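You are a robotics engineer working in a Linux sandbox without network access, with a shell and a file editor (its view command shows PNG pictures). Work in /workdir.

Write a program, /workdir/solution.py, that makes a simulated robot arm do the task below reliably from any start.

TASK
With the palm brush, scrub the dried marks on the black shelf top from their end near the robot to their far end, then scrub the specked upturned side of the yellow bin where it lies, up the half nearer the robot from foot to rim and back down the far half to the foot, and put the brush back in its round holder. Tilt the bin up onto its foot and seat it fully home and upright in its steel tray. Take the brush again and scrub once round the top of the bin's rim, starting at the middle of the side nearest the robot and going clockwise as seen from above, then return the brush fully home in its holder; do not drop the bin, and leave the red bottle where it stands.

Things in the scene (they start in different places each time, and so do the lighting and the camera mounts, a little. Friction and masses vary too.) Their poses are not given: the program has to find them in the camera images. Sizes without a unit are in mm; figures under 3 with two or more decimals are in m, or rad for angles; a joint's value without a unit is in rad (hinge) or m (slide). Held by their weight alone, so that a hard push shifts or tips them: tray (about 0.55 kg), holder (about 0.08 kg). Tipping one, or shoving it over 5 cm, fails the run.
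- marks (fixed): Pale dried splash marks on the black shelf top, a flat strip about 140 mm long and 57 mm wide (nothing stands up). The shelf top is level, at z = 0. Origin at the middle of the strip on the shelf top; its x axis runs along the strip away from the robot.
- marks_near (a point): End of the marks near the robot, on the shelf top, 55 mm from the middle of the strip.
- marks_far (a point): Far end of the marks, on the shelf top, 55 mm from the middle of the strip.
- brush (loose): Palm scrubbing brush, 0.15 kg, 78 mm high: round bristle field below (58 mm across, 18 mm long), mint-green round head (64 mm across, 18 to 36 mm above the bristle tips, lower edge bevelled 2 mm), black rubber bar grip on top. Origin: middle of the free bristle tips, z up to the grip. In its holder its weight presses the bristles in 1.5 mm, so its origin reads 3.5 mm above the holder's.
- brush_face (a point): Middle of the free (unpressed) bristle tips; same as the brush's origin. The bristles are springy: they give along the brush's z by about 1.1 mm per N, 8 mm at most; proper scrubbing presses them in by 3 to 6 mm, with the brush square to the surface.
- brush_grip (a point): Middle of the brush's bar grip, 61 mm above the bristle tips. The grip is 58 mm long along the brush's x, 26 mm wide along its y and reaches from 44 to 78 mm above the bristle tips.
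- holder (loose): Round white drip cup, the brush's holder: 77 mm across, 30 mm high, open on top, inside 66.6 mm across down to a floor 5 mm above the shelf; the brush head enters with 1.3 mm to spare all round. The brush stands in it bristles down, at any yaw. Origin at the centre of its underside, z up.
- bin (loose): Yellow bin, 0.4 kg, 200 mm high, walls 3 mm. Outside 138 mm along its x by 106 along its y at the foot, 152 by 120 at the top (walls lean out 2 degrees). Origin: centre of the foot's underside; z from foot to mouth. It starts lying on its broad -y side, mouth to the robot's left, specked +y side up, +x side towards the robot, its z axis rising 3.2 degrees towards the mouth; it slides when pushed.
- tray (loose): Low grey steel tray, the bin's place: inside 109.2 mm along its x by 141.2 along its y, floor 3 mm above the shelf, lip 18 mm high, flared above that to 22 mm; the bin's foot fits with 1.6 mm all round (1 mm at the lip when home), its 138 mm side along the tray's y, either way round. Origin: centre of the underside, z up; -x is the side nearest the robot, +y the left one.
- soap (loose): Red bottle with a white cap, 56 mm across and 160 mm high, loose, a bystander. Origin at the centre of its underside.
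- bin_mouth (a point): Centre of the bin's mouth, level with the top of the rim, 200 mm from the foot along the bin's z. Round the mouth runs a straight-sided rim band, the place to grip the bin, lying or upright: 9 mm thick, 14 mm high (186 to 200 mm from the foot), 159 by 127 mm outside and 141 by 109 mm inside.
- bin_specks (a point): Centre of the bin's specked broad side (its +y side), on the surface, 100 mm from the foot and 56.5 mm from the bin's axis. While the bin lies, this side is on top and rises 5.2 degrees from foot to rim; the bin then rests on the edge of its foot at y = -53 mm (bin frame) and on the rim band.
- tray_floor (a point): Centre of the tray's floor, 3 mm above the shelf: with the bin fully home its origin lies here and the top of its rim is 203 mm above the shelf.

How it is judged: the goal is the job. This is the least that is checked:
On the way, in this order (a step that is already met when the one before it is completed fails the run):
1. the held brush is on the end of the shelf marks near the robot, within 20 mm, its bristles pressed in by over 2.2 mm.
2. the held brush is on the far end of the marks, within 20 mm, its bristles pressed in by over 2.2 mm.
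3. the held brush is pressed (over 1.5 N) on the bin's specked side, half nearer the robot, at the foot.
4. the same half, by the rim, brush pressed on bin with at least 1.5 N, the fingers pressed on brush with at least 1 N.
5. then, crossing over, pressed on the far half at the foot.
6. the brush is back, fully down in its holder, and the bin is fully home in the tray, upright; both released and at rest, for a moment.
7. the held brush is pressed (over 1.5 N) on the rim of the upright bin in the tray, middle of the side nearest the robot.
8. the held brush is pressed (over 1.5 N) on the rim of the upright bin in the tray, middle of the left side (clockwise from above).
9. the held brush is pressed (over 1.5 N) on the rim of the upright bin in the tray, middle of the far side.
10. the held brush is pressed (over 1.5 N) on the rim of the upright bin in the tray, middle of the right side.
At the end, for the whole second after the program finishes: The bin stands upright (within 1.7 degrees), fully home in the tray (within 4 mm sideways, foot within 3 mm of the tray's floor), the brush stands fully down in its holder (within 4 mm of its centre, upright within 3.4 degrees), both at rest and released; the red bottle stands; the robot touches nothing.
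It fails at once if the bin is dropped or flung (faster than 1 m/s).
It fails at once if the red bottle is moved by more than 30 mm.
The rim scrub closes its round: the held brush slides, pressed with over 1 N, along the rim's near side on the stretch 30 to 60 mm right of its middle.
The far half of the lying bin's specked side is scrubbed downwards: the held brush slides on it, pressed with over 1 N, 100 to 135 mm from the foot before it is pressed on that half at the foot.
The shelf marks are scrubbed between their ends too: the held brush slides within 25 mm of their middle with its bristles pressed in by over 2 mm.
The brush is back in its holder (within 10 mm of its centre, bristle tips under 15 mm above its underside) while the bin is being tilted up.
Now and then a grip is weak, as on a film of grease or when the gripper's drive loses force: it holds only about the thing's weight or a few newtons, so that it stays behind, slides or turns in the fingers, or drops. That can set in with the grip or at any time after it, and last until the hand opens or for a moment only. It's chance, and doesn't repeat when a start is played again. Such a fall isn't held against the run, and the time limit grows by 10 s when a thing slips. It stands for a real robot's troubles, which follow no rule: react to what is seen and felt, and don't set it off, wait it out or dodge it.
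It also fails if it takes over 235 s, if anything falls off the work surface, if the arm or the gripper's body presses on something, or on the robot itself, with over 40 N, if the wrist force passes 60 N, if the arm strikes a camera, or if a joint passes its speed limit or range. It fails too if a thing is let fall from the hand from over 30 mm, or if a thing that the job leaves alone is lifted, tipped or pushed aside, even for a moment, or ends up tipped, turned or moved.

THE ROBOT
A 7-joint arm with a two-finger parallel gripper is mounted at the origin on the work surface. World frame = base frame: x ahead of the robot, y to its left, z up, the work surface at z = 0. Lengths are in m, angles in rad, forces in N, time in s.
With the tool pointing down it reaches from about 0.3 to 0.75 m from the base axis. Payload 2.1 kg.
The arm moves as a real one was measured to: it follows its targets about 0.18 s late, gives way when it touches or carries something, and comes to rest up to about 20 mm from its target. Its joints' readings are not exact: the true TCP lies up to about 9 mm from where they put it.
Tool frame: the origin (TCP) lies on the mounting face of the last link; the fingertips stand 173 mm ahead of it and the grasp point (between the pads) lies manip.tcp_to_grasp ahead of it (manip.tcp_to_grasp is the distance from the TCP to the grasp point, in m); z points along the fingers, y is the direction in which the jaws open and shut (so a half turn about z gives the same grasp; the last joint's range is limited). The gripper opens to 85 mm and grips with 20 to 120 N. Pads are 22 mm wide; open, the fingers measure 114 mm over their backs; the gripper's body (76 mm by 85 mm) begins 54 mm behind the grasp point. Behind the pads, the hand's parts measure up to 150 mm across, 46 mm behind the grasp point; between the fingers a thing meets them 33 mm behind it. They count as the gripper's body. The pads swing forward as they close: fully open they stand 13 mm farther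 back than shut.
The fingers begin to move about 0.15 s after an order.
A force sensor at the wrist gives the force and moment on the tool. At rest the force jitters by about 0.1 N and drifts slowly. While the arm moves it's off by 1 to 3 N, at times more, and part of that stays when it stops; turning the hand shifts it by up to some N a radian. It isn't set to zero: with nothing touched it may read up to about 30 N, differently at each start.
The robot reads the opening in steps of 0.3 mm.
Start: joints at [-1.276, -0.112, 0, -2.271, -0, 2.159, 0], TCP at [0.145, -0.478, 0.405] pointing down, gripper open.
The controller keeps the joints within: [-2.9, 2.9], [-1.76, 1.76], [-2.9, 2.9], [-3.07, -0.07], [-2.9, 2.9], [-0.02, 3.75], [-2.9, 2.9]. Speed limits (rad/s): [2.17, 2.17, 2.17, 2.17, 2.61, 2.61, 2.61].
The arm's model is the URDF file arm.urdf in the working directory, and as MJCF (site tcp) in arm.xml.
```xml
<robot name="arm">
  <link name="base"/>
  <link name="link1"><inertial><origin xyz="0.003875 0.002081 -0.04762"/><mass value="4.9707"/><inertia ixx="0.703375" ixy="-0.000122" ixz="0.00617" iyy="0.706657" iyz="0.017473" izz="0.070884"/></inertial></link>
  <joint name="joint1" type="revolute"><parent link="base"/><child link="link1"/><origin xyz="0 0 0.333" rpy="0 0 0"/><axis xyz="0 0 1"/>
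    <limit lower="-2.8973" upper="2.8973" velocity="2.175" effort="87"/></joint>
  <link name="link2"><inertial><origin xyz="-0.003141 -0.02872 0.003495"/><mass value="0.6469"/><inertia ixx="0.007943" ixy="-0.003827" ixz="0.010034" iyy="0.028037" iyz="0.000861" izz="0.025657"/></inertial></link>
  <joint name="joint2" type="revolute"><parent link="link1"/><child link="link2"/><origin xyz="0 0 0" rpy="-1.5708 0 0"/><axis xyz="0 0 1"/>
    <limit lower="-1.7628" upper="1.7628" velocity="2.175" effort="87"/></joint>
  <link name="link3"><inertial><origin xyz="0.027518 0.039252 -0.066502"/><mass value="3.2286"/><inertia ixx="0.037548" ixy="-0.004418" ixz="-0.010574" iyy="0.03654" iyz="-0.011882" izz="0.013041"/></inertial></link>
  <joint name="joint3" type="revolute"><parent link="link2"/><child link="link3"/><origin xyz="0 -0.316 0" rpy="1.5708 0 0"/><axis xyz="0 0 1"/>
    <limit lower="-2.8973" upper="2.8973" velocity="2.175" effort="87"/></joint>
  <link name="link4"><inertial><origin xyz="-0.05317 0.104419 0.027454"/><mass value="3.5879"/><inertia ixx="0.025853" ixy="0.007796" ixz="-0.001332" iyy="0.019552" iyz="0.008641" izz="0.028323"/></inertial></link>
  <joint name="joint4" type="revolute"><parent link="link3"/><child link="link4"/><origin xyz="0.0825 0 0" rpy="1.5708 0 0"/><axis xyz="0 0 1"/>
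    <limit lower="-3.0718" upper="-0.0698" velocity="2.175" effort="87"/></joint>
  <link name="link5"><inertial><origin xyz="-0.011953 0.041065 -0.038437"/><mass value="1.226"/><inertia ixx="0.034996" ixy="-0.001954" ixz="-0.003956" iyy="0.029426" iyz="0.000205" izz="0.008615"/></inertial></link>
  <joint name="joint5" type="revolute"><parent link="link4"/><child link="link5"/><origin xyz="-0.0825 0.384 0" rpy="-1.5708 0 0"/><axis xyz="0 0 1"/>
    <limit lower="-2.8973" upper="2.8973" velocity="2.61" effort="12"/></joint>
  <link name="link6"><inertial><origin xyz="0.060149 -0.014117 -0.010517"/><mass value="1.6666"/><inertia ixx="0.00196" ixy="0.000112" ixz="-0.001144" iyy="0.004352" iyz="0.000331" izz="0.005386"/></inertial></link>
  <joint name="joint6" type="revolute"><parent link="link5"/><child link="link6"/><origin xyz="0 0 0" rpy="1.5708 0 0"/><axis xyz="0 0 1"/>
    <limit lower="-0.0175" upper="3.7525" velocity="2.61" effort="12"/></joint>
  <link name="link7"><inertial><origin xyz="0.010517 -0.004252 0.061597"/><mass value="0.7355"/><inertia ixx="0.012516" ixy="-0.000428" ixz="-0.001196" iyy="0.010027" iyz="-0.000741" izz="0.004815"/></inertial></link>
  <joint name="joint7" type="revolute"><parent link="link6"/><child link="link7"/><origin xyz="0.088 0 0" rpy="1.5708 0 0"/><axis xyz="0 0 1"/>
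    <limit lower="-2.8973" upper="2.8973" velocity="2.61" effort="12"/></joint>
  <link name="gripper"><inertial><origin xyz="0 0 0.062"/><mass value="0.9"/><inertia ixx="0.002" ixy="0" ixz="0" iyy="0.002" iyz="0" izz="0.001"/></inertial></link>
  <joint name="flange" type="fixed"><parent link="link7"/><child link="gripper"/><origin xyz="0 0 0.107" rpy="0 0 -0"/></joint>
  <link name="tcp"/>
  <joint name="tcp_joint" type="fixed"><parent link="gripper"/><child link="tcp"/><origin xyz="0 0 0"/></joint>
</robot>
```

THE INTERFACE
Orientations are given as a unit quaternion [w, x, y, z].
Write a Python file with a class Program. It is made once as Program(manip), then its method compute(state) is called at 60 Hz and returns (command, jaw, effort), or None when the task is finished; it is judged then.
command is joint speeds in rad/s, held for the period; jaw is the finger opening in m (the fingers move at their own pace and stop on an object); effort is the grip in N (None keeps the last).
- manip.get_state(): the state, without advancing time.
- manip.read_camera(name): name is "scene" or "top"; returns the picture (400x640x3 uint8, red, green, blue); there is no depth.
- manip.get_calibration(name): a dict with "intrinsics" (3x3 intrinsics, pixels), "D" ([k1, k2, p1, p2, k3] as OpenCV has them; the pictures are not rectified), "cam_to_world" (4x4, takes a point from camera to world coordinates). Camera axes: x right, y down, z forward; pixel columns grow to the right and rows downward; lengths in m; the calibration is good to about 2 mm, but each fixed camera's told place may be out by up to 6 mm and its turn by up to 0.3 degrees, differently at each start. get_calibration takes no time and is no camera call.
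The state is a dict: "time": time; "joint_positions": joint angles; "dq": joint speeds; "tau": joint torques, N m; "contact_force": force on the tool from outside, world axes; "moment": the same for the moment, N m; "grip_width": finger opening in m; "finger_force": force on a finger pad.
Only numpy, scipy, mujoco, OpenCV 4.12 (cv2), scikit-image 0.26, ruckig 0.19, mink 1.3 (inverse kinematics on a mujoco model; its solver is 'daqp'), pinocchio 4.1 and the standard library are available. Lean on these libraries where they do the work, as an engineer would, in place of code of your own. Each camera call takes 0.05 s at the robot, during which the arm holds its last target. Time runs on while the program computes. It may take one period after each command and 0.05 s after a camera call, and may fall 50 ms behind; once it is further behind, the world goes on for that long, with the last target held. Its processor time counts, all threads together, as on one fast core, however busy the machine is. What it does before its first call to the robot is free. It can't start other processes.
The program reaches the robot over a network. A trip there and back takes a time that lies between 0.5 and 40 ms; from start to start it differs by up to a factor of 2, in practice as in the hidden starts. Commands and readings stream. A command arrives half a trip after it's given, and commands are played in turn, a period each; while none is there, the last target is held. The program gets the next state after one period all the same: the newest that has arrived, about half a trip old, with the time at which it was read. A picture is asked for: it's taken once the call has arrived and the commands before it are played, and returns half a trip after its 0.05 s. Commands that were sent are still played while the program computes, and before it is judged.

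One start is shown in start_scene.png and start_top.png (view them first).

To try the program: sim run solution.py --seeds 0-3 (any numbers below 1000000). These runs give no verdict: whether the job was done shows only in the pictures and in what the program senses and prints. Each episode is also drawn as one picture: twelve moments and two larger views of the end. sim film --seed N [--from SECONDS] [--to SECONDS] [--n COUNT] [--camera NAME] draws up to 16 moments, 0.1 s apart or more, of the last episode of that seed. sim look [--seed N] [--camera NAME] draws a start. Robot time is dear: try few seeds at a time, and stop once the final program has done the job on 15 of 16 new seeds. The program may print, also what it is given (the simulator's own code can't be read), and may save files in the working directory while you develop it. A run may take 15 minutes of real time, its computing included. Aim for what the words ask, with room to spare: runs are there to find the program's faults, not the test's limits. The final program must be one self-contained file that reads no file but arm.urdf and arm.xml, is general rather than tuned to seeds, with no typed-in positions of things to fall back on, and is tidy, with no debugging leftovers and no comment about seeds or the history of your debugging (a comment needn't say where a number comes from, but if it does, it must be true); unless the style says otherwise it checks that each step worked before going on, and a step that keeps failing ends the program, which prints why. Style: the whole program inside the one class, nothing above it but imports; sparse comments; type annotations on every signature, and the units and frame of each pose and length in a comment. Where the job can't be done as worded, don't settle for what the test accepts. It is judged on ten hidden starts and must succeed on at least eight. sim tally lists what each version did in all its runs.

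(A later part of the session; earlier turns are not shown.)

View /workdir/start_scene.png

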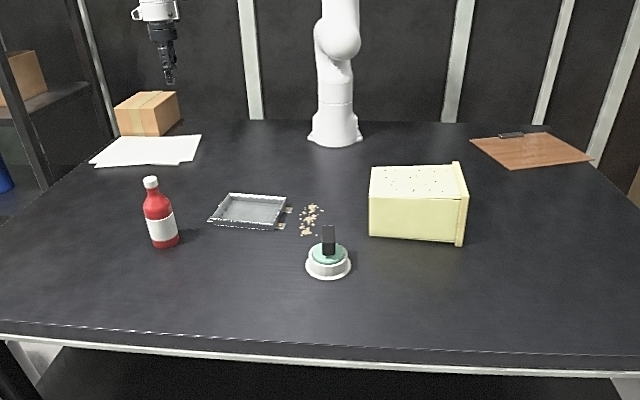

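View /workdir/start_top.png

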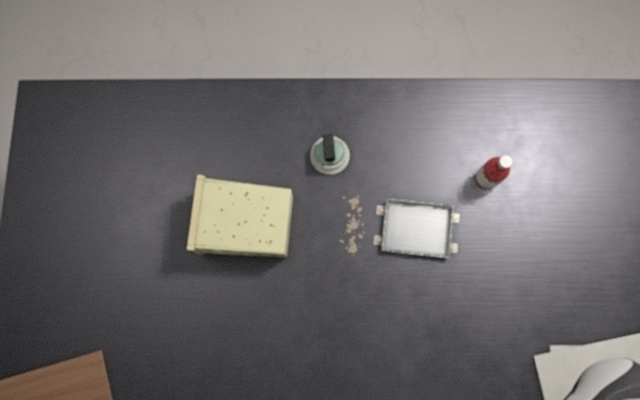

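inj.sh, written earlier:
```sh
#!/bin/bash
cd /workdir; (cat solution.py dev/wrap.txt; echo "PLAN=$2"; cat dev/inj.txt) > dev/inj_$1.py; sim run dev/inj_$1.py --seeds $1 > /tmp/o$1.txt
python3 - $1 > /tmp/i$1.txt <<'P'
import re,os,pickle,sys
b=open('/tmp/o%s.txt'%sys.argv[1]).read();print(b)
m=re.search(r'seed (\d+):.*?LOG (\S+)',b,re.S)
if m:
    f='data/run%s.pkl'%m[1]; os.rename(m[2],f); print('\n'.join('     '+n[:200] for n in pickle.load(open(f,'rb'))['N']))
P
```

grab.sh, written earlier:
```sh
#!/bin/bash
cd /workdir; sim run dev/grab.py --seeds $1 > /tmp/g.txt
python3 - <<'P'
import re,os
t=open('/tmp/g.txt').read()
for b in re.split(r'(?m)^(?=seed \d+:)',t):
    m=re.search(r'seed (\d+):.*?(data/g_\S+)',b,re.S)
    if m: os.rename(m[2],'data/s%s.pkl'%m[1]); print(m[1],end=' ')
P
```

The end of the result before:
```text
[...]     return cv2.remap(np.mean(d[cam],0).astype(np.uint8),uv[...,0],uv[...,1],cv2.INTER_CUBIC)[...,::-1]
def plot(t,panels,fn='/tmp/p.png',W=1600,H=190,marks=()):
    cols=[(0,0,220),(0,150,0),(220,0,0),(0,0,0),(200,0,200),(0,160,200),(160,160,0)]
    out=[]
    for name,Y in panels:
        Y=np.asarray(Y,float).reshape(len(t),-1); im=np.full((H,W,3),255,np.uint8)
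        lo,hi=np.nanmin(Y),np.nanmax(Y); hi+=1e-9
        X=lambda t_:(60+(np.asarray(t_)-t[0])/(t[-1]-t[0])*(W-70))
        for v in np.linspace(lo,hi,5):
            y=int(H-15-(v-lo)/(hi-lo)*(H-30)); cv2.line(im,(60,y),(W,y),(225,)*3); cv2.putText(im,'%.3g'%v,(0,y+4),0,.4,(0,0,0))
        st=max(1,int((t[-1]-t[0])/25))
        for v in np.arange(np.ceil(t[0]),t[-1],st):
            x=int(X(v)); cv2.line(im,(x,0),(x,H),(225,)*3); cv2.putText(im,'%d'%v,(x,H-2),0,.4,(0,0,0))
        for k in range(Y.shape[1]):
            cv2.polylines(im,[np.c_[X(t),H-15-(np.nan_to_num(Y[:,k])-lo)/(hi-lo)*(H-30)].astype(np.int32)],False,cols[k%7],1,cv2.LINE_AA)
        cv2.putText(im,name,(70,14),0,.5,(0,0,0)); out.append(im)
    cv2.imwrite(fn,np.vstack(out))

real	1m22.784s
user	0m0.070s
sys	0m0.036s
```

```bash
cd /workdir/dev && cat > t9.py <<'P'
from t5 import *
ids=[int(a) for a in sys.argv[1:]] or list(range(64))+[108,109,110]
for i in ids:
    m=M(i);p=ns['Program'](m)
    try: p.survey();print(i,*p.N)
    except Exception as e: print(i,'FAIL',e,[np.round(f[3],2) for f in p.F])
P
python3 t9.py | cut -c1-330
```

```bash
cd /workdir && cat dev/inj.txt; dev/inj.sh 110 "[('held',1,1.0,'end')]"; cat /tmp/i110.txt; cd dev; python3 fits.py 110
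```

```text
0 0.4 survey [0.98 1.00 0.96 0.99 1.00 1.00] <499.4 132.3 52.9 yaw -177.9 tilt 86.8> <672.5 -9.2 0.0 yaw 0.6 tilt 0.0> <501.1 -257.4 0.0 yaw -21.7 tilt 0.0> <672.5 -9.2 3.5 yaw 4.7 tilt 0.0> <488.8 -2.5 0.0 yaw -9.8 tilt 0.0> [ 58.3 -35.8   0. ]
1 0.4 survey [0.98 1.00 0.89 0.98 1.00 0.98] <437.4 127.7 52.9 yaw 178.1 tilt 86.8> <664.0 49.0 0.0 yaw -1.6 tilt 0.0> <466.6 -194.0 -0.0 yaw -14.5 tilt 0.0> <664.0 49.0 3.5 yaw 12.7 tilt 0.0> <486.0 -45.2 0.0 yaw -0.5 tilt 0.0> [ 59.8 -34.9   0. ]
2 0.4 survey [0.98 1.00 1.00 0.99 1.00 0.96] <507.9 142.3 52.9 yaw 176.2 tilt 86.8> <656.3 -3.9 0.0 yaw -0.9 tilt 0.0> <476.6 -203.9 0.0 yaw -9.8 tilt 0.0> <656.3 -3.9 3.5 yaw 95.2 tilt 0.0> <483.1 -14.5 0.0 yaw -7.0 tilt 0.0> [ 59.2 -34.1   0. ]
3 0.4 survey [0.96 1.00 0.96 1.00 1.00 0.92] <451.8 139.3 52.9 yaw 179.1 tilt 86.8> <647.3 -10.5 0.0 yaw 1.7 tilt 0.0> <475.0 -212.9 0.0 yaw -1.4 tilt 0.0> <647.3 -10.5 3.5 yaw 142.1 tilt 0.0> <493.0 -43.5 0.0 yaw -0.6 tilt 0.0> [ 58.4 -32.7   0. ]
4 0.4 survey [1.00 1.00 0.93 0.98 0.97 0.95] <504.3 157.2 52.9 yaw -172.9 tilt 86.8> <682.5 11.7 0.0 yaw -3.5 tilt 0.0> <472.0 -195.9 -0.0 yaw -16.4 tilt 0.0> <682.5 11.7 3.5 yaw 110.8 tilt 0.0> <493.0 -20.5 0.0 yaw -1.5 tilt 0.0> [ 59.7 -32.8   0. ]
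5 0.4 survey [0.98 1.00 0.99 0.99 1.00 0.97] <463.1 129.2 52.9 yaw 173.0 tilt 86.8> <681.1 34.9 0.0 yaw -0.7 tilt 0.0> <476.7 -181.4 -0.0 yaw -4.4 tilt 0.0> <681.1 34.9 3.5 yaw 104.3 tilt 0.0> <477.3 1.2 0.0 yaw -5.8 tilt 0.0> [ 59.7 -35.2   0. ]
6 0.4 survey [1.00 1.00 0.90 0.92 0.87 0.96] <430.5 112.7 52.9 yaw -177.2 tilt 86.8> <665.2 -3.2 0.0 yaw -2.9 tilt 0.0> <448.1 -183.7 0.0 yaw -5.4 tilt 0.0> <665.2 -3.2 3.5 yaw 152.0 tilt 0.0> <489.4 -44.0 0.0 yaw 5.1 tilt 0.0> [ 59.8 -35.9   0. ]
7 0.4 survey [0.99 1.00 0.96 0.99 1.00 0.97] <507.3 148.0 52.9 yaw -163.0 tilt 86.8> <671.1 42.4 -0.0 yaw -1.8 tilt 0.0> <463.6 -223.7 0.0 yaw -11.7 tilt 0.0> <671.1 42.4 3.5 yaw 26.1 tilt 0.0> <493.2 -25.3 0.0 yaw -4.7 tilt 0.0> [ 58.8 -35.6   0. ]
8 0.4 survey [1.00 1.00 0.96 0.99 1.00 0.96] <451.8 137.3 52.9 yaw -171.9 tilt 86.8> <659.5 49.7 0.0 yaw 0.3 tilt 0.0> <461.2 -243.9 0.0 yaw -15.3 tilt 0.0> <659.5 49.7 3.5 yaw -0.3 tilt 0.0> <478.3 -24.0 0.0 yaw -5.5 tilt 0.0> [ 60.6 -35.7   0. ]
9 0.4 survey [0.93 1.00 0.98 0.98 1.00 0.97] <455.3 143.9 52.9 yaw -169.5 tilt 86.8> <682.2 -5.3 0.0 yaw -1.1 tilt 0.0> <449.6 -191.2 0.0 yaw -6.0 tilt 0.0> <682.2 -5.3 3.5 yaw 73.3 tilt 0.0> <475.6 -25.6 0.0 yaw -9.2 tilt 0.0> [ 58.9 -33.3   0. ]
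10 0.4 survey [0.98 1.00 0.91 0.97 1.00 1.00] <440.8 147.1 52.9 yaw -165.3 tilt 86.8> <685.4 -11.9 0.0 yaw -0.1 tilt 0.0> <482.6 -197.8 -0.0 yaw -2.4 tilt 0.0> <685.4 -11.9 3.5 yaw 25.9 tilt 0.0> <484.3 0.5 0.0 yaw -3.9 tilt 0.0> [ 58.6 -33.    0. ]
11 0.4 survey [1.00 1.00 0.98 0.98 1.00 0.96] <477.8 129.6 52.9 yaw -174.4 tilt 86.8> <644.4 8.6 0.0 yaw -2.5 tilt 0.0> <485.4 -239.9 0.0 yaw -5.6 tilt 0.0> <644.4 8.6 3.5 yaw 102.6 tilt 0.0> <493.9 -19.8 0.0 yaw -0.9 tilt 0.0> [ 60.3 -35.6   0. ]
12 0.4 survey [1.00 1.00 0.91 0.95 1.00 0.99] <467.7 158.2 52.9 yaw 176.2 tilt 86.8> <654.9 48.4 0.0 yaw 1.1 tilt 0.0> <455.4 -234.9 0.0 yaw -14.6 tilt 0.0> <654.9 48.4 3.5 yaw 107.9 tilt 0.0> <498.0 -2.9 0.0 yaw -0.5 tilt 0.0> [ 59.8 -32.5   0. ]
13 0.4 survey [1.00 1.00 1.00 1.00 1.00 1.00] <468.5 110.0 52.9 yaw -175.7 tilt 86.8> <680.4 41.1 0.0 yaw 0.5 tilt 0.0> <451.6 -222.5 0.0 yaw -15.8 tilt 0.0> <680.4 41.1 3.5 yaw 97.4 tilt 0.0> <494.9 3.0 0.0 yaw 4.1 tilt 0.0> [ 58.7 -33.3   0. ]
14 0.4 survey [1.00 1.00 0.91 1.00 1.00 0.97] <444.4 142.1 52.9 yaw 179.2 tilt 86.8> <678.3 1.5 0.0 yaw -0.3 tilt 0.0> <485.5 -199.5 0.0 yaw -12.9 tilt 0.0> <678.3 1.5 3.5 yaw 48.0 tilt 0.0> <482.4 -18.4 0.0 yaw -8.2 tilt 0.0> [ 59.3 -32.9   0. ]
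15 0.4 survey [0.98 1.00 0.88 1.00 1.00 0.95] <459.2 114.4 52.9 yaw -164.3 tilt 86.8> <673.6 35.2 0.0 yaw -2.1 tilt 0.0> <481.5 -184.2 0.0 yaw -3.3 tilt 0.0> <673.6 35.2 3.5 yaw 135.4 tilt 0.0> <484.7 0.6 0.0 yaw 4.3 tilt 0.0> [ 60.9 -32.5   0. ]
16 0.4 survey [1.00 1.00 0.91 0.96 1.00 0.93] <482.7 109.7 52.9 yaw 178.4 tilt 86.8> <669.3 4.1 0.0 yaw -1.2 tilt 0.0> <458.6 -204.0 0.0 yaw -0.9 tilt 0.0> <669.3 4.1 3.5 yaw 36.8 tilt 0.0> <475.9 -9.1 0.0 yaw 2.4 tilt 0.0> [ 60.5 -35.2   0. ]
17 0.4 survey [0.98 1.00 0.99 0.95 1.00 1.00] <474.5 138.8 52.9 yaw 176.2 tilt 86.8> <680.8 -14.2 0.0 yaw 1.7 tilt 0.0> <454.0 -177.3 -0.0 yaw -25.2 tilt 0.0> <680.8 -14.2 3.5 yaw 8.2 tilt 0.0> <492.1 -46.0 0.0 yaw 1.0 tilt 0.0> [ 58.7 -34.2   0. ]
18 0.4 survey [0.99 1.00 0.89 0.91 1.00 0.95] <488.3 142.9 52.9 yaw -172.3 tilt 86.8> <660.9 29.3 0.0 yaw 3.8 tilt 0.0> <503.3 -186.4 -0.0 yaw -25.4 tilt 0.0> <660.9 29.3 3.5 yaw 167.7 tilt 0.0> <486.5 -40.7 0.0 yaw 3.0 tilt 0.0> [ 58.5 -33.7   0. ]
19 0.4 survey [1.00 1.00 0.89 0.99 1.00 0.99] <464.2 129.6 52.9 yaw -164.7 tilt 86.8> <662.6 47.7 -0.0 yaw -1.7 tilt 0.0> <475.2 -207.2 -0.0 yaw -10.1 tilt 0.0> <662.6 47.7 3.5 yaw 162.3 tilt 0.0> <482.9 0.5 0.0 yaw -2.5 tilt 0.0> [ 58.5 -35.4   0. ]
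20 0.4 survey [1.00 1.00 0.93 1.00 1.00 0.99] <493.4 98.5 52.9 yaw 173.7 tilt 86.8> <654.1 4.0 0.0 yaw 1.0 tilt 0.0> <465.9 -257.6 0.0 yaw -5.2 tilt 0.0> <654.1 4.0 3.5 yaw 66.9 tilt 0.0> <489.8 -29.6 0.0 yaw -4.9 tilt 0.0> [ 59.2 -34.5   0. ]
21 0.4 survey [0.95 1.00 0.94 1.00 1.00 0.97] <447.0 114.5 52.9 yaw -179.9 tilt 86.8> <679.2 20.5 -0.0 yaw -0.7 tilt 0.0> <508.3 -241.6 0.0 yaw -8.1 tilt 0.0> <679.2 20.5 3.5 yaw 102.2 tilt 0.0> <497.4 -13.0 0.0 yaw 1.8 tilt 0.0> [ 59.5 -33.8   0. ]
22 0.4 survey [0.98 1.00 0.97 0.99 1.00 0.98] <459.7 107.8 52.9 yaw -165.2 tilt 86.8> <657.6 -12.5 0.0 yaw 0.4 tilt 0.0> <474.3 -232.0 0.0 yaw -5.7 tilt 0.0> <657.6 -12.5 3.5 yaw 52.3 tilt 0.0> <473.0 -19.8 0.0 yaw -8.7 tilt 0.0> [ 58.9 -35.4   0. ]
23 0.4 survey [0.98 1.00 0.85 1.00 1.00 0.94] <471.3 141.5 52.9 yaw -169.6 tilt 86.8> <673.6 21.3 -0.0 yaw -1.5 tilt 0.0> <450.8 -223.0 0.0 yaw -16.3 tilt 0.0> <673.6 21.3 3.5 yaw 119.4 tilt 0.0> <490.8 -25.1 0.0 yaw -3.5 tilt 0.0> [ 58.2 -33.8   0. ]
24 0.4 survey [0.95 1.00 1.00 0.98 1.00 0.99] <430.6 124.7 52.9 yaw 176.1 tilt 86.8> <656.4 8.4 0.0 yaw -1.7 tilt 0.0> <504.0 -251.4 0.0 yaw -10.5 tilt 0.0> <656.4 8.4 3.5 yaw 125.6 tilt 0.0> <491.0 -3.0 0.0 yaw -2.4 tilt 0.0> [ 59.8 -34.    0. ]
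25 0.4 survey [0.94 1.00 0.89 1.00 1.00 0.99] <474.5 145.3 52.9 yaw -177.9 tilt 86.8> <648.1 -32.0 -0.0 yaw -1.6 tilt 0.0> <468.0 -198.9 0.0 yaw -12.2 tilt 0.0> <648.1 -32.0 3.5 yaw 29.6 tilt 0.0> <474.9 -39.4 0.0 yaw 6.0 tilt 0.0> [ 60.5 -35.3   0. ]
26 0.4 survey [1.00 1.00 0.93 0.98 1.00 0.97] <470.2 154.1 52.9 yaw -165.4 tilt 86.8> <661.7 -8.7 0.0 yaw 1.3 tilt 0.0> <503.2 -215.8 -0.0 yaw -19.5 tilt 0.0> <661.7 -8.7 3.5 yaw 149.2 tilt 0.0> <485.1 -37.4 0.0 yaw -4.2 tilt 0.0> [ 58.4 -32.8   0. ]
27 0.4 survey [1.00 1.00 0.93 1.00 1.00 0.98] <492.3 116.3 52.9 yaw -176.8 tilt 86.8> <678.1 -4.4 0.0 yaw 0.8 tilt 0.0> <504.2 -187.2 0.0 yaw -16.9 tilt 0.0> <678.1 -4.4 3.5 yaw 129.8 tilt 0.0> <484.7 -1.9 0.0 yaw -6.0 tilt 0.0> [ 60.3 -33.    0. ]
28 0.4 survey [0.98 1.00 0.94 0.99 1.00 0.93] <442.9 135.8 52.9 yaw 172.0 tilt 86.8> <681.5 46.1 0.0 yaw -1.1 tilt 0.0> <498.3 -248.7 0.0 yaw -17.2 tilt 0.0> <681.5 46.1 3.5 yaw 33.4 tilt 0.0> <487.4 -5.1 0.0 yaw 4.9 tilt 0.0> [ 58.8 -34.4   0. ]
29 0.4 survey [0.96 1.00 0.98 0.99 1.00 0.97] <499.5 123.5 52.9 yaw -164.0 tilt 86.8> <649.2 9.5 0.0 yaw -1.3 tilt 0.0> <511.4 -191.9 0.0 yaw -21.2 tilt 0.0> <649.2 9.5 3.5 yaw 153.0 tilt 0.0> <478.9 -38.4 0.0 yaw 1.4 tilt 0.0> [ 61.  -35.1   0. ]
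30 0.4 survey [0.98 1.00 0.92 1.00 1.00 0.96] <477.3 146.4 52.9 yaw -165.8 tilt 86.8> <653.3 6.1 0.0 yaw 0.1 tilt 0.0> <502.8 -226.5 0.0 yaw -6.2 tilt 0.0> <653.3 6.1 3.5 yaw 133.8 tilt 0.0> <483.9 -17.7 0.0 yaw 1.8 tilt 0.0> [ 58.6 -34.    0. ]
31 0.4 survey [1.00 1.00 1.00 1.00 1.00 0.98] <451.9 118.7 52.9 yaw -166.9 tilt 86.8> <683.5 -24.3 0.0 yaw 1.5 tilt 0.0> <491.2 -243.0 0.0 yaw -23.3 tilt 0.0> <683.5 -24.3 3.5 yaw 136.2 tilt 0.0> <498.1 -34.5 0.0 yaw 7.7 tilt 0.0> [ 60.5 -34.4   0. ]
32 0.4 survey [0.99 1.00 0.96 0.97 1.00 0.98] <460.1 113.4 52.9 yaw 177.5 tilt 86.8> <648.1 20.4 0.0 yaw 0.1 tilt 0.0> <482.3 -182.5 0.0 yaw -12.0 tilt 0.0> <648.1 20.4 3.5 yaw 13.2 tilt 0.0> <492.0 -21.9 0.0 yaw -0.4 tilt 0.0> [ 59.5 -32.6   0. ]
33 0.4 survey [1.00 1.00 0.92 0.99 1.00 0.99] <492.4 101.0 52.9 yaw -177.6 tilt 86.8> <662.1 14.2 0.0 yaw -0.1 tilt 0.0> <454.1 -233.5 0.0 yaw -6.4 tilt 0.0> <662.1 14.2 3.5 yaw 172.7 tilt 0.0> <478.2 -24.3 0.0 yaw -9.4 tilt 0.0> [ 59.1 -36.1   0. ]
34 FAIL the bottle is not in sight [array([0.83]), array([1.]), array([0.74]), array([0.97, 1.  , 0.83, 1.  , 1.  , 0.95])]
35 0.4 survey [0.98 1.00 0.90 0.99 0.87 0.95] <429.9 132.9 52.9 yaw 174.0 tilt 86.8> <656.3 4.0 0.0 yaw -0.5 tilt 0.0> <505.5 -234.1 0.0 yaw -25.1 tilt 0.0> <656.3 4.0 3.5 yaw 81.7 tilt 0.0> <492.5 -6.0 0.0 yaw -7.0 tilt 0.0> [ 59.7 -35.9   0. ]
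36 0.4 survey [0.99 1.00 0.89 1.00 1.00 0.90] <443.1 130.7 52.9 yaw -169.0 tilt 86.8> <649.6 2.9 -0.0 yaw -0.5 tilt 0.0> <485.8 -184.4 0.0 yaw -18.8 tilt 0.0> <649.6 2.9 3.5 yaw 45.2 tilt 0.0> <477.3 -40.8 0.0 yaw -2.7 tilt 0.0> [ 60.5 -33.8   0. ]
37 0.4 survey [1.00 1.00 0.98 0.62 1.00 0.99] <456.3 144.5 52.9 yaw 179.6 tilt 86.8> <678.8 25.4 0.0 yaw 0.3 tilt 0.0> <467.8 -247.1 0.0 yaw -21.1 tilt 0.0> <678.8 25.4 3.5 yaw 135.1 tilt 0.0> <483.0 -41.7 0.0 yaw 2.5 tilt 0.0> [ 59.9 -33.8   0. ]
38 0.4 survey [0.98 1.00 0.97 1.00 1.00 0.98] <461.5 123.6 52.9 yaw -167.1 tilt 86.8> <665.7 -10.9 0.0 yaw -0.8 tilt 0.0> <493.6 -206.8 0.0 yaw -12.7 tilt 0.0> <665.7 -10.9 3.5 yaw 7.0 tilt 0.0> <486.0 -25.3 0.0 yaw -8.6 tilt 0.0> [ 61.  -33.6   0. ]
39 0.4 survey [0.99 1.00 0.84 0.99 1.00 0.99] <476.7 160.6 52.9 yaw 174.5 tilt 86.8> <668.5 15.3 0.0 yaw 2.2 tilt 0.0> <464.2 -239.5 0.0 yaw -13.8 tilt 0.0> <668.5 15.3 3.5 yaw 134.0 tilt 0.0> <500.5 -13.4 0.0 yaw 1.6 tilt 0.0> [ 60.7 -35.    0. ]
40 0.4 survey [0.96 1.00 0.92 0.90 1.00 1.00] <446.5 145.1 52.9 yaw 176.1 tilt 86.8> <675.8 25.2 0.0 yaw -1.4 tilt 0.0> <488.0 -256.3 -0.0 yaw -17.9 tilt 0.0> <675.8 25.2 3.5 yaw 134.8 tilt 0.0> <490.0 -13.1 0.0 yaw -7.5 tilt 0.0> [ 58.6 -34.8   0. ]
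41 0.4 survey [0.99 1.00 0.88 0.99 1.00 0.96] <502.8 105.2 52.9 yaw 175.3 tilt 86.8> <686.3 32.9 -0.0 yaw 2.1 tilt 0.0> <469.0 -224.4 0.0 yaw -0.9 tilt 0.0> <686.3 32.9 3.5 yaw 31.4 tilt 0.0> <481.8 -16.2 0.0 yaw 5.2 tilt 0.0> [ 59. -34.   0.]
42 0.4 survey [0.98 1.00 0.84 1.00 1.00 0.97] <477.6 103.3 52.9 yaw -172.5 tilt 86.8> <682.6 4.7 0.0 yaw 1.0 tilt 0.0> <491.2 -194.4 0.0 yaw -20.4 tilt 0.0> <682.6 4.7 3.5 yaw 49.8 tilt 0.0> <481.6 -26.2 0.0 yaw 6.2 tilt 0.0> [ 60.7 -34.8   0. ]
43 0.4 survey [0.95 1.00 0.90 0.78 1.00 0.99] <453.1 157.7 52.9 yaw -174.7 tilt 86.8> <671.2 -25.8 0.0 yaw -0.1 tilt 0.0> <465.1 -237.1 0.0 yaw -26.0 tilt 0.0> <671.2 -25.8 3.5 yaw 168.1 tilt 0.0> <484.0 -26.1 0.0 yaw 5.6 tilt 0.0> [ 59.4 -32.8   0. ]
44 0.4 survey [0.93 1.00 1.00 0.99 1.00 0.99] <496.5 153.0 52.9 yaw 176.7 tilt 86.8> <652.5 -9.7 0.0 yaw -1.0 tilt 0.0> <509.4 -185.9 0.0 yaw -25.6 tilt 0.0> <652.5 -9.7 3.5 yaw 4.6 tilt 0.0> <495.7 -19.1 0.0 yaw -2.4 tilt 0.0> [ 59.2 -33.2   0. ]
45 0.4 survey [0.98 1.00 0.90 0.97 1.00 0.99] <494.0 149.9 52.9 yaw 172.8 tilt 86.8> <668.3 11.0 0.0 yaw -0.1 tilt 0.0> <492.8 -218.8 0.0 yaw -13.9 tilt 0.0> <668.3 11.0 3.5 yaw 28.9 tilt 0.0> <484.6 -17.4 0.0 yaw 5.2 tilt 0.0> [ 58.4 -35.9   0. ]
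46 0.4 survey [0.99 1.00 0.91 0.99 1.00 0.99] <436.3 105.0 52.9 yaw 179.9 tilt 86.8> <685.2 -25.3 0.0 yaw 2.7 tilt 0.0> <498.5 -257.2 -0.0 yaw -6.1 tilt 0.0> <685.2 -25.3 3.5 yaw 42.1 tilt 0.0> <489.1 -12.9 0.0 yaw -1.4 tilt 0.0> [ 59.1 -33.2   0. ]
47 0.4 survey [0.93 1.00 0.98 0.99 1.00 0.93] <455.0 144.8 52.9 yaw 176.5 tilt 86.8> <677.7 32.9 0.0 yaw 1.2 tilt 0.0> <482.9 -191.6 0.0 yaw -14.9 tilt 0.0> <677.7 32.9 3.5 yaw 24.9 tilt 0.0> <487.9 -38.0 0.0 yaw 3.8 tilt 0.0> [ 59.9 -35.7   0. ]
48 0.4 survey [0.96 1.00 1.00 1.00 1.00 0.98] <487.1 140.0 52.9 yaw 179.2 tilt 86.8> <665.8 15.0 0.0 yaw 0.3 tilt 0.0> <481.7 -232.1 0.0 yaw -17.2 tilt 0.0> <665.8 15.0 3.5 yaw 14.6 tilt 0.0> <498.3 -41.1 0.0 yaw -8.1 tilt 0.0> [ 58.7 -33.8   0. ]
49 0.4 survey [0.98 1.00 1.00 1.00 1.00 0.96] <432.0 109.9 52.9 yaw 172.4 tilt 86.8> <660.9 19.1 0.0 yaw 0.9 tilt 0.0> <471.8 -200.8 0.0 yaw -11.6 tilt 0.0> <660.9 19.1 3.5 yaw 74.4 tilt 0.0> <487.9 -42.0 0.0 yaw 1.3 tilt 0.0> [ 60.4 -34.6   0. ]
50 0.4 survey [1.00 1.00 0.94 0.99 1.00 1.00] <473.4 154.4 52.9 yaw -173.0 tilt 86.8> <676.3 38.1 0.0 yaw 0.3 tilt 0.0> <467.1 -248.4 0.0 yaw -0.7 tilt 0.0> <676.3 38.1 3.5 yaw 32.8 tilt 0.0> <482.2 -34.6 0.0 yaw -2.8 tilt 0.0> [ 59.1 -34.8   0. ]
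51 0.4 survey [0.97 1.00 0.97 0.98 1.00 0.98] <444.0 125.1 52.9 yaw -173.7 tilt 86.8> <682.9 -5.3 0.0 yaw 0.5 tilt 0.0> <455.2 -199.2 -0.0 yaw -0.7 tilt 0.0> <682.9 -5.3 3.5 yaw 15.1 tilt 0.0> <482.1 -24.4 0.0 yaw 4.1 tilt 0.0> [ 59.7 -34.    0. ]
52 0.4 survey [1.00 1.00 0.93 0.99 1.00 0.98] <467.2 125.1 52.9 yaw 173.3 tilt 86.8> <669.3 16.3 0.0 yaw -0.3 tilt 0.0> <454.7 -252.5 0.0 yaw -24.5 tilt 0.0> <669.3 16.3 3.5 yaw 85.1 tilt 0.0> <478.2 -1.5 0.0 yaw -1.6 tilt 0.0> [ 59.3 -33.1   0. ]
53 0.4 survey [0.96 1.00 0.89 1.00 1.00 0.99] <501.3 142.6 52.9 yaw -167.6 tilt 86.8> <644.9 28.0 0.0 yaw 1.8 tilt 0.0> <487.0 -209.3 -0.0 yaw -5.9 tilt 0.0> <644.9 28.0 3.5 yaw 47.8 tilt 0.0> <500.9 -10.6 0.0 yaw -4.4 tilt 0.0> [ 59.4 -35.8   0. ]
54 0.4 survey [1.00 1.00 0.93 0.95 1.00 0.96] <495.7 156.4 52.9 yaw -171.4 tilt 86.8> <653.7 9.5 0.0 yaw -0.2 tilt 0.0> <458.1 -248.6 0.0 yaw -16.2 tilt 0.0> <653.7 9.5 3.5 yaw 135.7 tilt 0.0> <498.2 -3.9 0.0 yaw 2.8 tilt 0.0> [ 60.1 -33.6   0. ]
55 0.4 survey [0.99 1.00 0.91 0.97 1.00 0.94] <473.7 131.4 52.9 yaw -179.1 tilt 86.8> <678.2 40.0 0.0 yaw -0.2 tilt 0.0> <449.0 -232.8 0.0 yaw -1.1 tilt 0.0> <678.2 40.0 3.5 yaw 43.1 tilt 0.0> <473.9 -24.2 0.0 yaw 0.7 tilt 0.0> [ 59.  -34.4   0. ]
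56 0.4 survey [0.98 1.00 0.93 0.94 1.00 0.98] <460.8 111.4 52.9 yaw -170.2 tilt 86.8> <679.7 -30.2 0.0 yaw -1.8 tilt 0.0> <505.1 -256.7 0.0 yaw -0.8 tilt 0.0> <679.7 -30.2 3.5 yaw 174.6 tilt 0.0> <492.0 -37.6 0.0 yaw 0.8 tilt 0.0> [ 59.4 -34.5   0. ]
57 0.4 survey [0.99 1.00 0.95 0.96 1.00 0.99] <432.2 117.3 52.9 yaw -176.0 tilt 86.8> <670.6 9.2 0.0 yaw 0.6 tilt 0.0> <502.3 -181.0 -0.0 yaw -9.6 tilt 0.0> <670.6 9.2 3.5 yaw 20.4 tilt 0.0> <478.2 -30.4 0.0 yaw -1.4 tilt 0.0> [ 58.7 -33.2   0. ]
58 0.4 survey [0.99 1.00 0.93 0.99 0.97 0.97] <503.0 150.4 52.9 yaw 176.8 tilt 86.8> <655.3 37.8 0.0 yaw -4.0 tilt 0.0> <506.0 -228.8 -0.0 yaw -11.4 tilt 0.0> <655.3 37.8 3.5 yaw 113.8 tilt 0.0> <487.0 -4.9 0.0 yaw -4.8 tilt 0.0> [ 59.5 -36.5   0. ]
59 0.4 survey [1.00 1.00 1.00 1.00 1.00 0.91] <447.1 104.8 52.9 yaw -179.6 tilt 86.8> <668.2 34.0 0.0 yaw -0.9 tilt 0.0> <453.3 -221.6 0.0 yaw -23.4 tilt 0.0> <668.2 34.0 3.5 yaw 54.1 tilt 0.0> <474.9 -4.4 0.0 yaw 2.5 tilt 0.0> [ 58.7 -35.9   0. ]
60 0.4 survey [1.00 1.00 0.84 0.67 1.00 0.98] <474.1 112.4 52.9 yaw 174.2 tilt 86.8> <660.7 -28.1 0.0 yaw 0.8 tilt 0.0> <486.0 -197.6 -0.0 yaw -11.5 tilt 0.0> <660.7 -28.1 3.5 yaw 94.5 tilt 0.0> <487.3 -32.6 0.0 yaw -9.5 tilt 0.0> [ 59.1 -34.5   0. ]
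61 0.4 survey [0.94 1.00 0.95 0.99 1.00 0.98] <438.3 151.3 52.9 yaw 171.9 tilt 86.8> <662.3 32.3 -0.0 yaw 0.9 tilt 0.0> <484.4 -206.1 0.0 yaw -14.4 tilt 0.0> <662.3 32.3 3.5 yaw 73.2 tilt 0.0> <480.8 -13.7 0.0 yaw 0.5 tilt 0.0> [ 60.7 -32.7   0. ]
62 0.4 survey [0.99 1.00 0.98 0.95 0.90 0.96] <478.3 127.1 52.9 yaw -172.1 tilt 86.8> <668.2 29.7 0.0 yaw 3.1 tilt 0.0> <459.6 -235.9 -0.0 yaw -14.9 tilt 0.0> <668.2 29.7 3.5 yaw 36.8 tilt 0.0> <492.6 -37.8 0.0 yaw -9.3 tilt 0.0> [ 60.3 -35.1   0. ]
63 0.4 survey [0.97 1.00 0.98 1.00 1.00 0.91] <467.4 102.3 52.9 yaw -178.7 tilt 86.8> <666.9 46.1 0.0 yaw 0.1 tilt 0.0> <457.6 -233.9 0.0 yaw -17.5 tilt 0.0> <666.9 46.1 3.5 yaw 151.6 tilt 0.0> <482.0 -2.8 0.0 yaw -1.1 tilt 0.0> [ 59.2 -33.4   0. ]
108 FAIL the bin, the holder or the tray does not look as described [array([1.]), array([0.18]), array([0.94]), array([1.  , 0.2 , 0.96, 0.99, 0.1 , 0.98])]
109 0.4 survey [1.00 1.00 0.91 0.99 1.00 1.00] <504.9 108.5 52.9 yaw -171.9 tilt 86.8> <666.9 37.6 0.0 yaw 0.5 tilt 0.0> <489.0 -243.3 0.0 yaw -5.4 tilt 0.0> <666.9 37.6 3.5 yaw 171.6 tilt 0.0> <487.1 1.3 0.0 yaw -0.6 tilt 0.0> [ 59.6 -35.7   0. ]
110 0.4 survey [1.00 1.00 0.87 0.97 1.00 0.99] <458.5 144.1 52.9 yaw -178.6 tilt 86.8> <679.1 11.8 0.0 yaw 1.1 tilt 0.0> <446.7 -207.6 0.0 yaw -9.7 tilt 0.0> <679.1 11.8 3.5 yaw 25.6 tilt 0.0> <470.5 -25.3 0.0 yaw -5.0 tilt 0.0> [ 59.7 -33.2   0. ]
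```

```text

_B2=Program
class Program(_B2):
    def __init__(s,m):
        s.plan=list(PLAN); s.t0=None; s.act=None; s.cnt=0; s.left=None; super().__init__(m)
    def note(s,*a):
        super().note(*a)
        if s.plan and s.t0 is None and s.act is None and a[0]==s.plan[0][0]:
            s.cnt+=1
            if s.cnt==s.plan[0][1]: s.t0=s.state['time']+s.plan[0][2]; s.cnt=0
    def compute(s,st):
        t=st['time']
        if s.t0 is not None and t>=s.t0:
            s.act=(s.plan.pop(0)[3],t,st['grip_width'],st['finger_force']); s.t0=None; s.N.append('%.1f INJECT %s'%(t,s.act[0]))
            if s.act[0]=='tray': s.tray=s.pose((-.007,.002,0))@s.tray; s.act=('none',0,0,0)
            if s.act[0]=='holder': s.holder=s.pose((.006,.002,0))@s.holder; s.track_holder=lambda *v:None; s.act=('none',0,0,0)
            if s.act[0]=='end': s.dump(); return None
        jaw=None
        if s.act:
            k,t0,w,ff=s.act
            if k=='weak':
                st=dict(st,finger_force=20.)
                if s.jaw>w: s.act=None
            elif k=='none': s.act=None
            else:
                dur={'drop':.6,'slide':.09}[k]
                if t<t0+dur: jaw=w+(.008 if k=='drop' else .002)
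                if t<t0+(.45 if k=='drop' else dur+.45): st=dict(st,finger_force=ff,grip_width=w)
                if t>t0+dur+.45: s.act=None
        r=super().compute(st)
        return r if r is None or jaw is None else (r[0],jaw,r[2])
seed 110: ran (14.12 s, 0.68 s of it while the program computed)
  peaks (forces smoothed over 0.04 s; joint_speed as a share of its limit): {'wrist_N': 1.92, 'joint_speed': 0.48}
  printed:
    11.8 s, scrub_marks: the brush has slipped in the fingers
    LOG data/r_1799219140509880.pkl
seed 110 drawn, picture: /workdir/pics/film_109_110.png
1 run

     0.0 survey [1.00 1.00 0.87 0.98 1.00 0.99] <458.5 144.0 52.9 yaw -178.6 tilt 86.8> <679.1 11.7 0.0 yaw 2.1 tilt 0.0> <446.7 -207.6 -0.0 yaw -9.8 tilt 0.0> <679.1 11.7 3.5 yaw 25.6 tilt 0.0> <470.5 -25
     0.0 take <679.1 11.7 3.5 yaw 25.6 tilt 0.0>
     8.3 closed [25.3] 58.50
     11.8 held [-12.9  16.7  -1.6] 0.93
     12.1 set down <676.6 20.1 59.9 yaw -90.0 tilt 0.1> [58.7 -1.   0. ] 0.00
     12.8 INJECT end
```

```bash
cd /workdir/dev && python3 - <<'P'
from util import *
rows=[np.hstack([load(i)[c][0][...,::-1] for c in ('top','scene')]) for i in (108,34,37,60)]
cv2.imwrite('/tmp/a.png',np.vstack(rows))
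P
```

View /tmp/a.png

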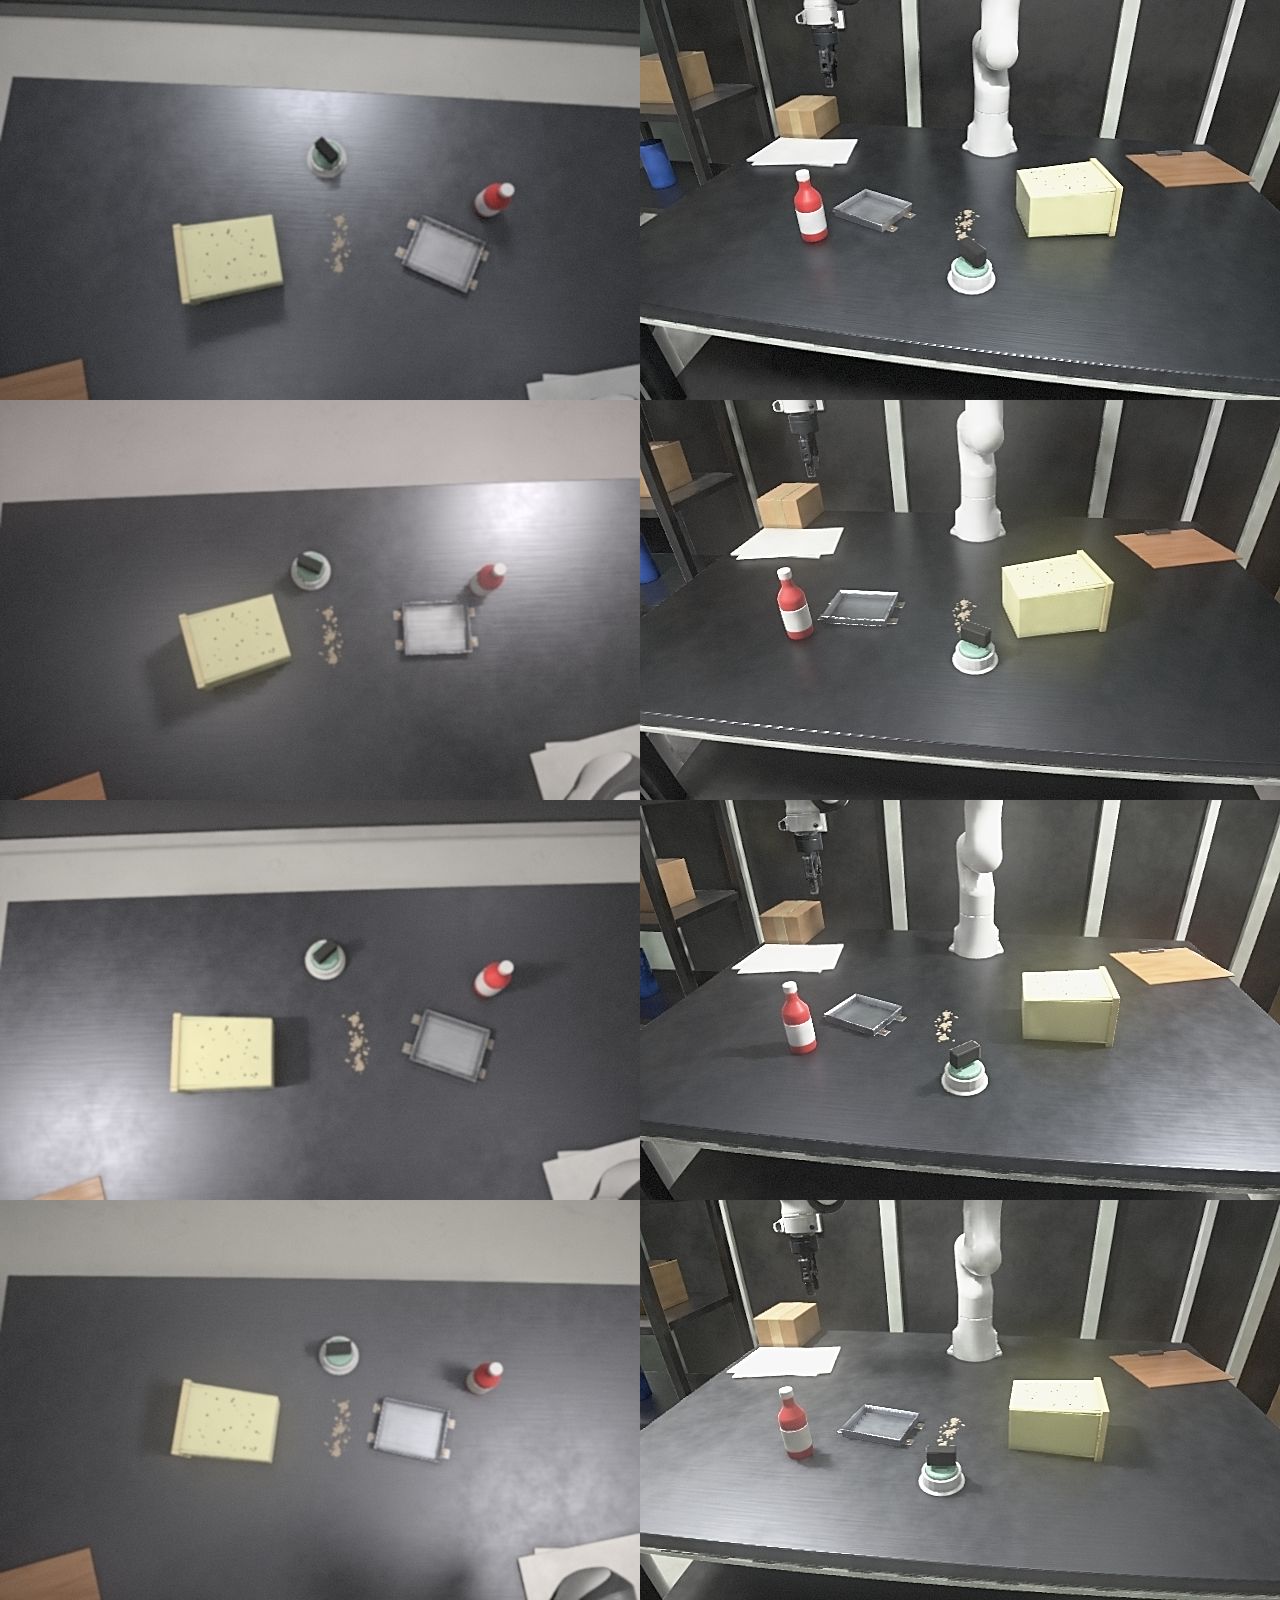

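```bash
cd /workdir && dev/grab.sh 200-319 >/dev/null; cd dev; python3 t9.py $(seq 200 319) > /tmp/s.txt; grep FAIL /tmp/s.txt; python3 - <<'P'
import re
for l in open('/tmp/s.txt'):
    m=re.match(r'(\d+) \S+ survey \[(.*?)\]',l)
    if m and min(map(float,m[2].split()))<.82: print(l[:300].rstrip())
P
```

```text
253 FAIL the bottle is not in sight [array([0.7]), array([1.]), array([0.83]), array([0.99, 1.  , 0.84, 0.99, 1.  , 0.95])]
219 0.4 survey [1.00 1.00 0.93 0.70 1.00 0.97] <439.8 104.7 52.9 yaw -177.1 tilt 86.8> <673.5 -4.6 -0.0 yaw 1.7 tilt 0.0> <476.8 -190.2 -0.0 yaw -21.2 tilt 0.0> <673.5 -4.6 3.5 yaw 164.4 tilt 0.0> <491.5 -34.1 0.0 yaw -9.5 tilt 0.0> [ 60.4 -35.2   0. ]
221 0.4 survey [0.99 1.00 0.99 0.75 1.00 0.98] <433.6 101.7 52.9 yaw -172.1 tilt 86.8> <664.7 -11.3 0.0 yaw 2.1 tilt 0.0> <466.5 -244.6 0.0 yaw -12.3 tilt 0.0> <664.7 -11.3 3.5 yaw 150.6 tilt 0.0> <477.6 -18.5 0.0 yaw 5.9 tilt 0.0> [ 60.4 -33.5   0. ]
223 0.4 survey [0.75 1.00 0.96 0.98 1.00 0.99] <499.3 139.2 52.9 yaw 172.9 tilt 86.8> <685.3 5.9 0.0 yaw 1.9 tilt 0.0> <508.5 -214.2 0.0 yaw -24.0 tilt 0.0> <685.3 5.9 3.5 yaw 9.6 tilt 0.0> <484.6 -6.8 0.0 yaw 6.1 tilt 0.0> [ 60.  -35.7   0. ]
233 0.4 survey [0.96 1.00 0.97 0.70 1.00 0.99] <459.6 152.1 52.9 yaw 172.3 tilt 86.8> <649.2 15.4 0.0 yaw 0.2 tilt 0.0> <498.5 -223.0 0.0 yaw -5.1 tilt 0.0> <649.2 15.4 3.5 yaw 160.4 tilt 0.0> <481.8 -26.1 0.0 yaw 4.7 tilt 0.0> [ 59.7 -35.9   0. ]
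235 0.4 survey [0.82 1.00 1.00 0.76 1.00 0.99] <454.4 157.0 52.9 yaw 173.6 tilt 86.8> <668.6 -23.2 0.0 yaw 0.5 tilt 0.0> <510.7 -243.7 0.0 yaw -12.4 tilt 0.0> <668.6 -23.2 3.5 yaw 140.8 tilt 0.0> <492.0 -9.7 0.0 yaw -0.1 tilt 0.0> [ 60.8 -35.2   0. ]
241 0.4 survey [0.94 1.00 0.99 0.75 1.00 1.00] <497.8 140.0 52.9 yaw -176.1 tilt 86.8> <654.5 -2.2 0.0 yaw 0.7 tilt 0.0> <487.1 -197.3 0.0 yaw -5.8 tilt 0.0> <654.5 -2.2 3.5 yaw -6.0 tilt 0.0> <486.8 -44.0 0.0 yaw 1.4 tilt 0.0> [ 60.8 -36.1   0. ]
243 0.4 survey [1.00 1.00 0.88 0.71 1.00 0.97] <484.6 131.1 52.9 yaw 179.7 tilt 86.8> <664.6 42.2 0.0 yaw 1.3 tilt 0.0> <489.9 -181.8 0.0 yaw -21.5 tilt 0.0> <664.6 42.2 3.5 yaw 55.6 tilt 0.0> <492.5 -11.2 0.0 yaw 6.3 tilt 0.0> [ 58.5 -34.8   0. ]
244 0.4 survey [1.00 1.00 0.99 0.74 1.00 1.00] <470.5 140.3 52.9 yaw -177.0 tilt 86.8> <648.5 3.4 0.0 yaw 0.3 tilt 0.0> <474.5 -200.1 0.0 yaw -18.9 tilt 0.0> <648.5 3.4 3.5 yaw 143.4 tilt 0.0> <492.3 -20.7 0.0 yaw -3.0 tilt 0.0> [ 58.9 -33.2   0. ]
256 0.4 survey [0.98 1.00 0.70 0.99 1.00 0.98] <450.6 140.1 52.9 yaw -168.1 tilt 86.8> <678.9 51.1 0.0 yaw -4.1 tilt 0.0> <479.4 -183.8 0.0 yaw -25.4 tilt 0.0> <678.9 51.1 3.5 yaw 59.1 tilt 0.0> <491.3 -2.1 0.0 yaw 3.8 tilt 0.0> [ 59.  -35.6   0. ]
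263 0.4 survey [1.00 1.00 0.94 0.68 1.00 0.99] <463.5 103.4 52.9 yaw 179.7 tilt 86.8> <660.0 -20.4 0.0 yaw 1.1 tilt 0.0> <485.5 -190.4 0.0 yaw -18.7 tilt 0.0> <660.0 -20.4 3.5 yaw 174.1 tilt 0.0> <498.6 -30.7 0.0 yaw -5.1 tilt 0.0> [ 58.8 -34.6   0. ]
264 0.4 survey [0.97 1.00 0.77 1.00 1.00 0.97] <433.5 118.0 52.9 yaw -177.4 tilt 86.8> <661.6 8.8 -0.0 yaw 3.3 tilt 0.0> <488.3 -228.5 0.0 yaw -0.9 tilt 0.0> <661.6 8.8 3.5 yaw 27.9 tilt 0.0> <497.4 -6.3 0.0 yaw -8.3 tilt 0.0> [ 59.5 -33.6   0. ]
265 0.4 survey [0.92 1.00 0.98 0.68 1.00 1.00] <460.6 123.8 52.9 yaw -162.6 tilt 86.8> <656.5 -20.7 0.0 yaw -1.0 tilt 0.0> <472.2 -244.2 0.0 yaw -22.8 tilt 0.0> <656.5 -20.7 3.5 yaw 5.6 tilt 0.0> <480.1 -37.6 0.0 yaw -2.9 tilt 0.0> [ 60.7 -33.8   0. ]
269 0.4 survey [0.99 1.00 0.75 1.00 1.00 1.00] <504.8 115.1 52.9 yaw -168.6 tilt 86.8> <657.8 9.3 0.0 yaw 0.6 tilt 0.0> <462.8 -183.1 0.0 yaw -17.4 tilt 0.0> <657.8 9.3 3.5 yaw 28.1 tilt 0.0> <494.6 -22.5 0.0 yaw -7.3 tilt 0.0> [ 59.6 -33.    0. ]
273 0.4 survey [1.00 1.00 0.83 0.80 1.00 1.00] <500.1 119.6 52.9 yaw -163.7 tilt 86.8> <650.3 30.9 -0.0 yaw 0.4 tilt 0.0> <473.2 -195.1 -0.0 yaw -7.7 tilt 0.0> <650.3 30.9 3.5 yaw 11.1 tilt 0.0> <495.9 -10.1 0.0 yaw 4.5 tilt 0.0> [ 58.5 -34.8   0. ]
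276 0.4 survey [1.00 1.00 0.90 0.74 1.00 0.99] <429.9 147.5 52.9 yaw 177.5 tilt 86.8> <678.0 -21.6 0.0 yaw 0.3 tilt 0.0> <467.6 -200.8 0.0 yaw -3.5 tilt 0.0> <678.0 -21.6 3.5 yaw 83.2 tilt 0.0> <485.8 -0.1 0.0 yaw 3.1 tilt 0.0> [ 59.4 -35.4   0. ]
284 0.4 survey [0.99 1.00 0.80 1.00 1.00 0.99] <455.4 135.1 52.9 yaw 176.5 tilt 86.8> <668.5 -30.2 0.0 yaw -1.7 tilt 0.0> <497.5 -186.9 0.0 yaw -19.3 tilt 0.0> <668.5 -30.2 3.5 yaw 30.0 tilt 0.0> <494.7 -34.8 0.0 yaw 0.9 tilt 0.0> [ 58.6 -33.2   0. ]
292 0.4 survey [0.97 1.00 0.79 1.00 1.00 0.97] <440.2 125.8 52.9 yaw -174.1 tilt 86.8> <673.3 31.1 0.0 yaw 0.7 tilt 0.0> <478.7 -188.9 0.0 yaw -8.6 tilt 0.0> <673.3 31.1 3.5 yaw 32.7 tilt 0.0> <475.0 -35.6 0.0 yaw -4.3 tilt 0.0> [ 59.2 -33.3   0. ]
296 0.4 survey [1.00 1.00 0.88 0.78 1.00 0.99] <441.7 145.2 52.9 yaw -177.5 tilt 86.8> <673.3 10.8 -0.0 yaw -1.8 tilt 0.0> <491.5 -248.8 0.0 yaw -19.0 tilt 0.0> <673.3 10.8 3.5 yaw -4.8 tilt 0.0> <480.9 -23.6 0.0 yaw -0.8 tilt 0.0> [ 58.7 -35.9   0. ]
297 0.4 survey [1.00 1.00 0.90 0.77 1.00 0.99] <464.9 121.7 52.9 yaw 173.8 tilt 86.8> <648.2 -8.2 0.0 yaw 0.9 tilt 0.0> <475.7 -252.2 0.0 yaw -25.6 tilt 0.0> <648.2 -8.2 3.5 yaw 170.2 tilt 0.0> <498.3 -8.5 0.0 yaw -7.8 tilt 0.0> [ 58.7 -33.7   0. ]
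301 0.4 survey [0.98 1.00 0.80 0.94 1.00 0.97] <506.6 124.4 52.9 yaw 175.8 tilt 86.8> <663.0 -15.3 0.0 yaw -0.9 tilt 0.0> <510.4 -208.5 0.0 yaw -21.4 tilt 0.0> <663.0 -15.3 3.5 yaw 144.5 tilt 0.0> <477.0 -21.3 0.0 yaw -0.4 tilt 0.0> [ 59.5 -35.9   0. ]
305 0.4 survey [1.00 1.00 0.84 0.74 1.00 0.99] <463.0 143.4 52.9 yaw -170.8 tilt 86.8> <676.8 29.0 0.0 yaw 0.8 tilt 0.0> <466.8 -255.2 -0.0 yaw -22.4 tilt 0.0> <676.8 29.0 3.5 yaw 4.4 tilt 0.0> <477.9 -6.9 0.0 yaw -4.4 tilt 0.0> [ 59.2 -34.4   0. ]
307 0.4 survey [0.99 1.00 0.86 0.79 1.00 0.98] <473.4 143.6 52.9 yaw 175.2 tilt 86.8> <671.4 27.2 0.0 yaw 0.6 tilt 0.0> <476.3 -247.6 0.0 yaw -1.8 tilt 0.0> <671.4 27.2 3.5 yaw 67.1 tilt 0.0> <480.4 -43.8 0.0 yaw 6.0 tilt 0.0> [ 59.2 -36.5   0. ]
311 0.4 survey [0.97 1.00 0.69 0.72 1.00 0.98] <437.2 156.2 52.9 yaw 177.6 tilt 86.8> <653.9 16.2 0.0 yaw 0.2 tilt 0.0> <470.8 -249.6 -0.0 yaw -8.8 tilt 0.0> <653.9 16.2 3.5 yaw 135.4 tilt 0.0> <482.6 -42.8 0.0 yaw 6.9 tilt 0.0> [ 60.  -35.9   0. ]
314 0.4 survey [0.98 1.00 0.98 0.75 1.00 0.90] <472.4 148.2 52.9 yaw -177.6 tilt 86.8> <685.0 25.9 0.0 yaw 2.5 tilt 0.0> <494.3 -196.5 -0.0 yaw -3.0 tilt 0.0> <685.0 25.9 3.5 yaw 156.6 tilt 0.0> <497.2 -23.9 0.0 yaw 2.3 tilt 0.0> [ 58.6 -34.5   0. ]
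315 0.4 survey [0.96 1.00 0.75 0.99 1.00 0.98] <495.0 153.2 52.9 yaw -169.4 tilt 86.8> <678.2 41.6 0.0 yaw -0.2 tilt 0.0> <498.7 -239.0 -0.0 yaw -5.2 tilt 0.0> <678.2 41.6 3.5 yaw 44.9 tilt 0.0> <483.1 -36.1 0.0 yaw 3.9 tilt 0.0> [ 60.5 -33.    0. ]
```

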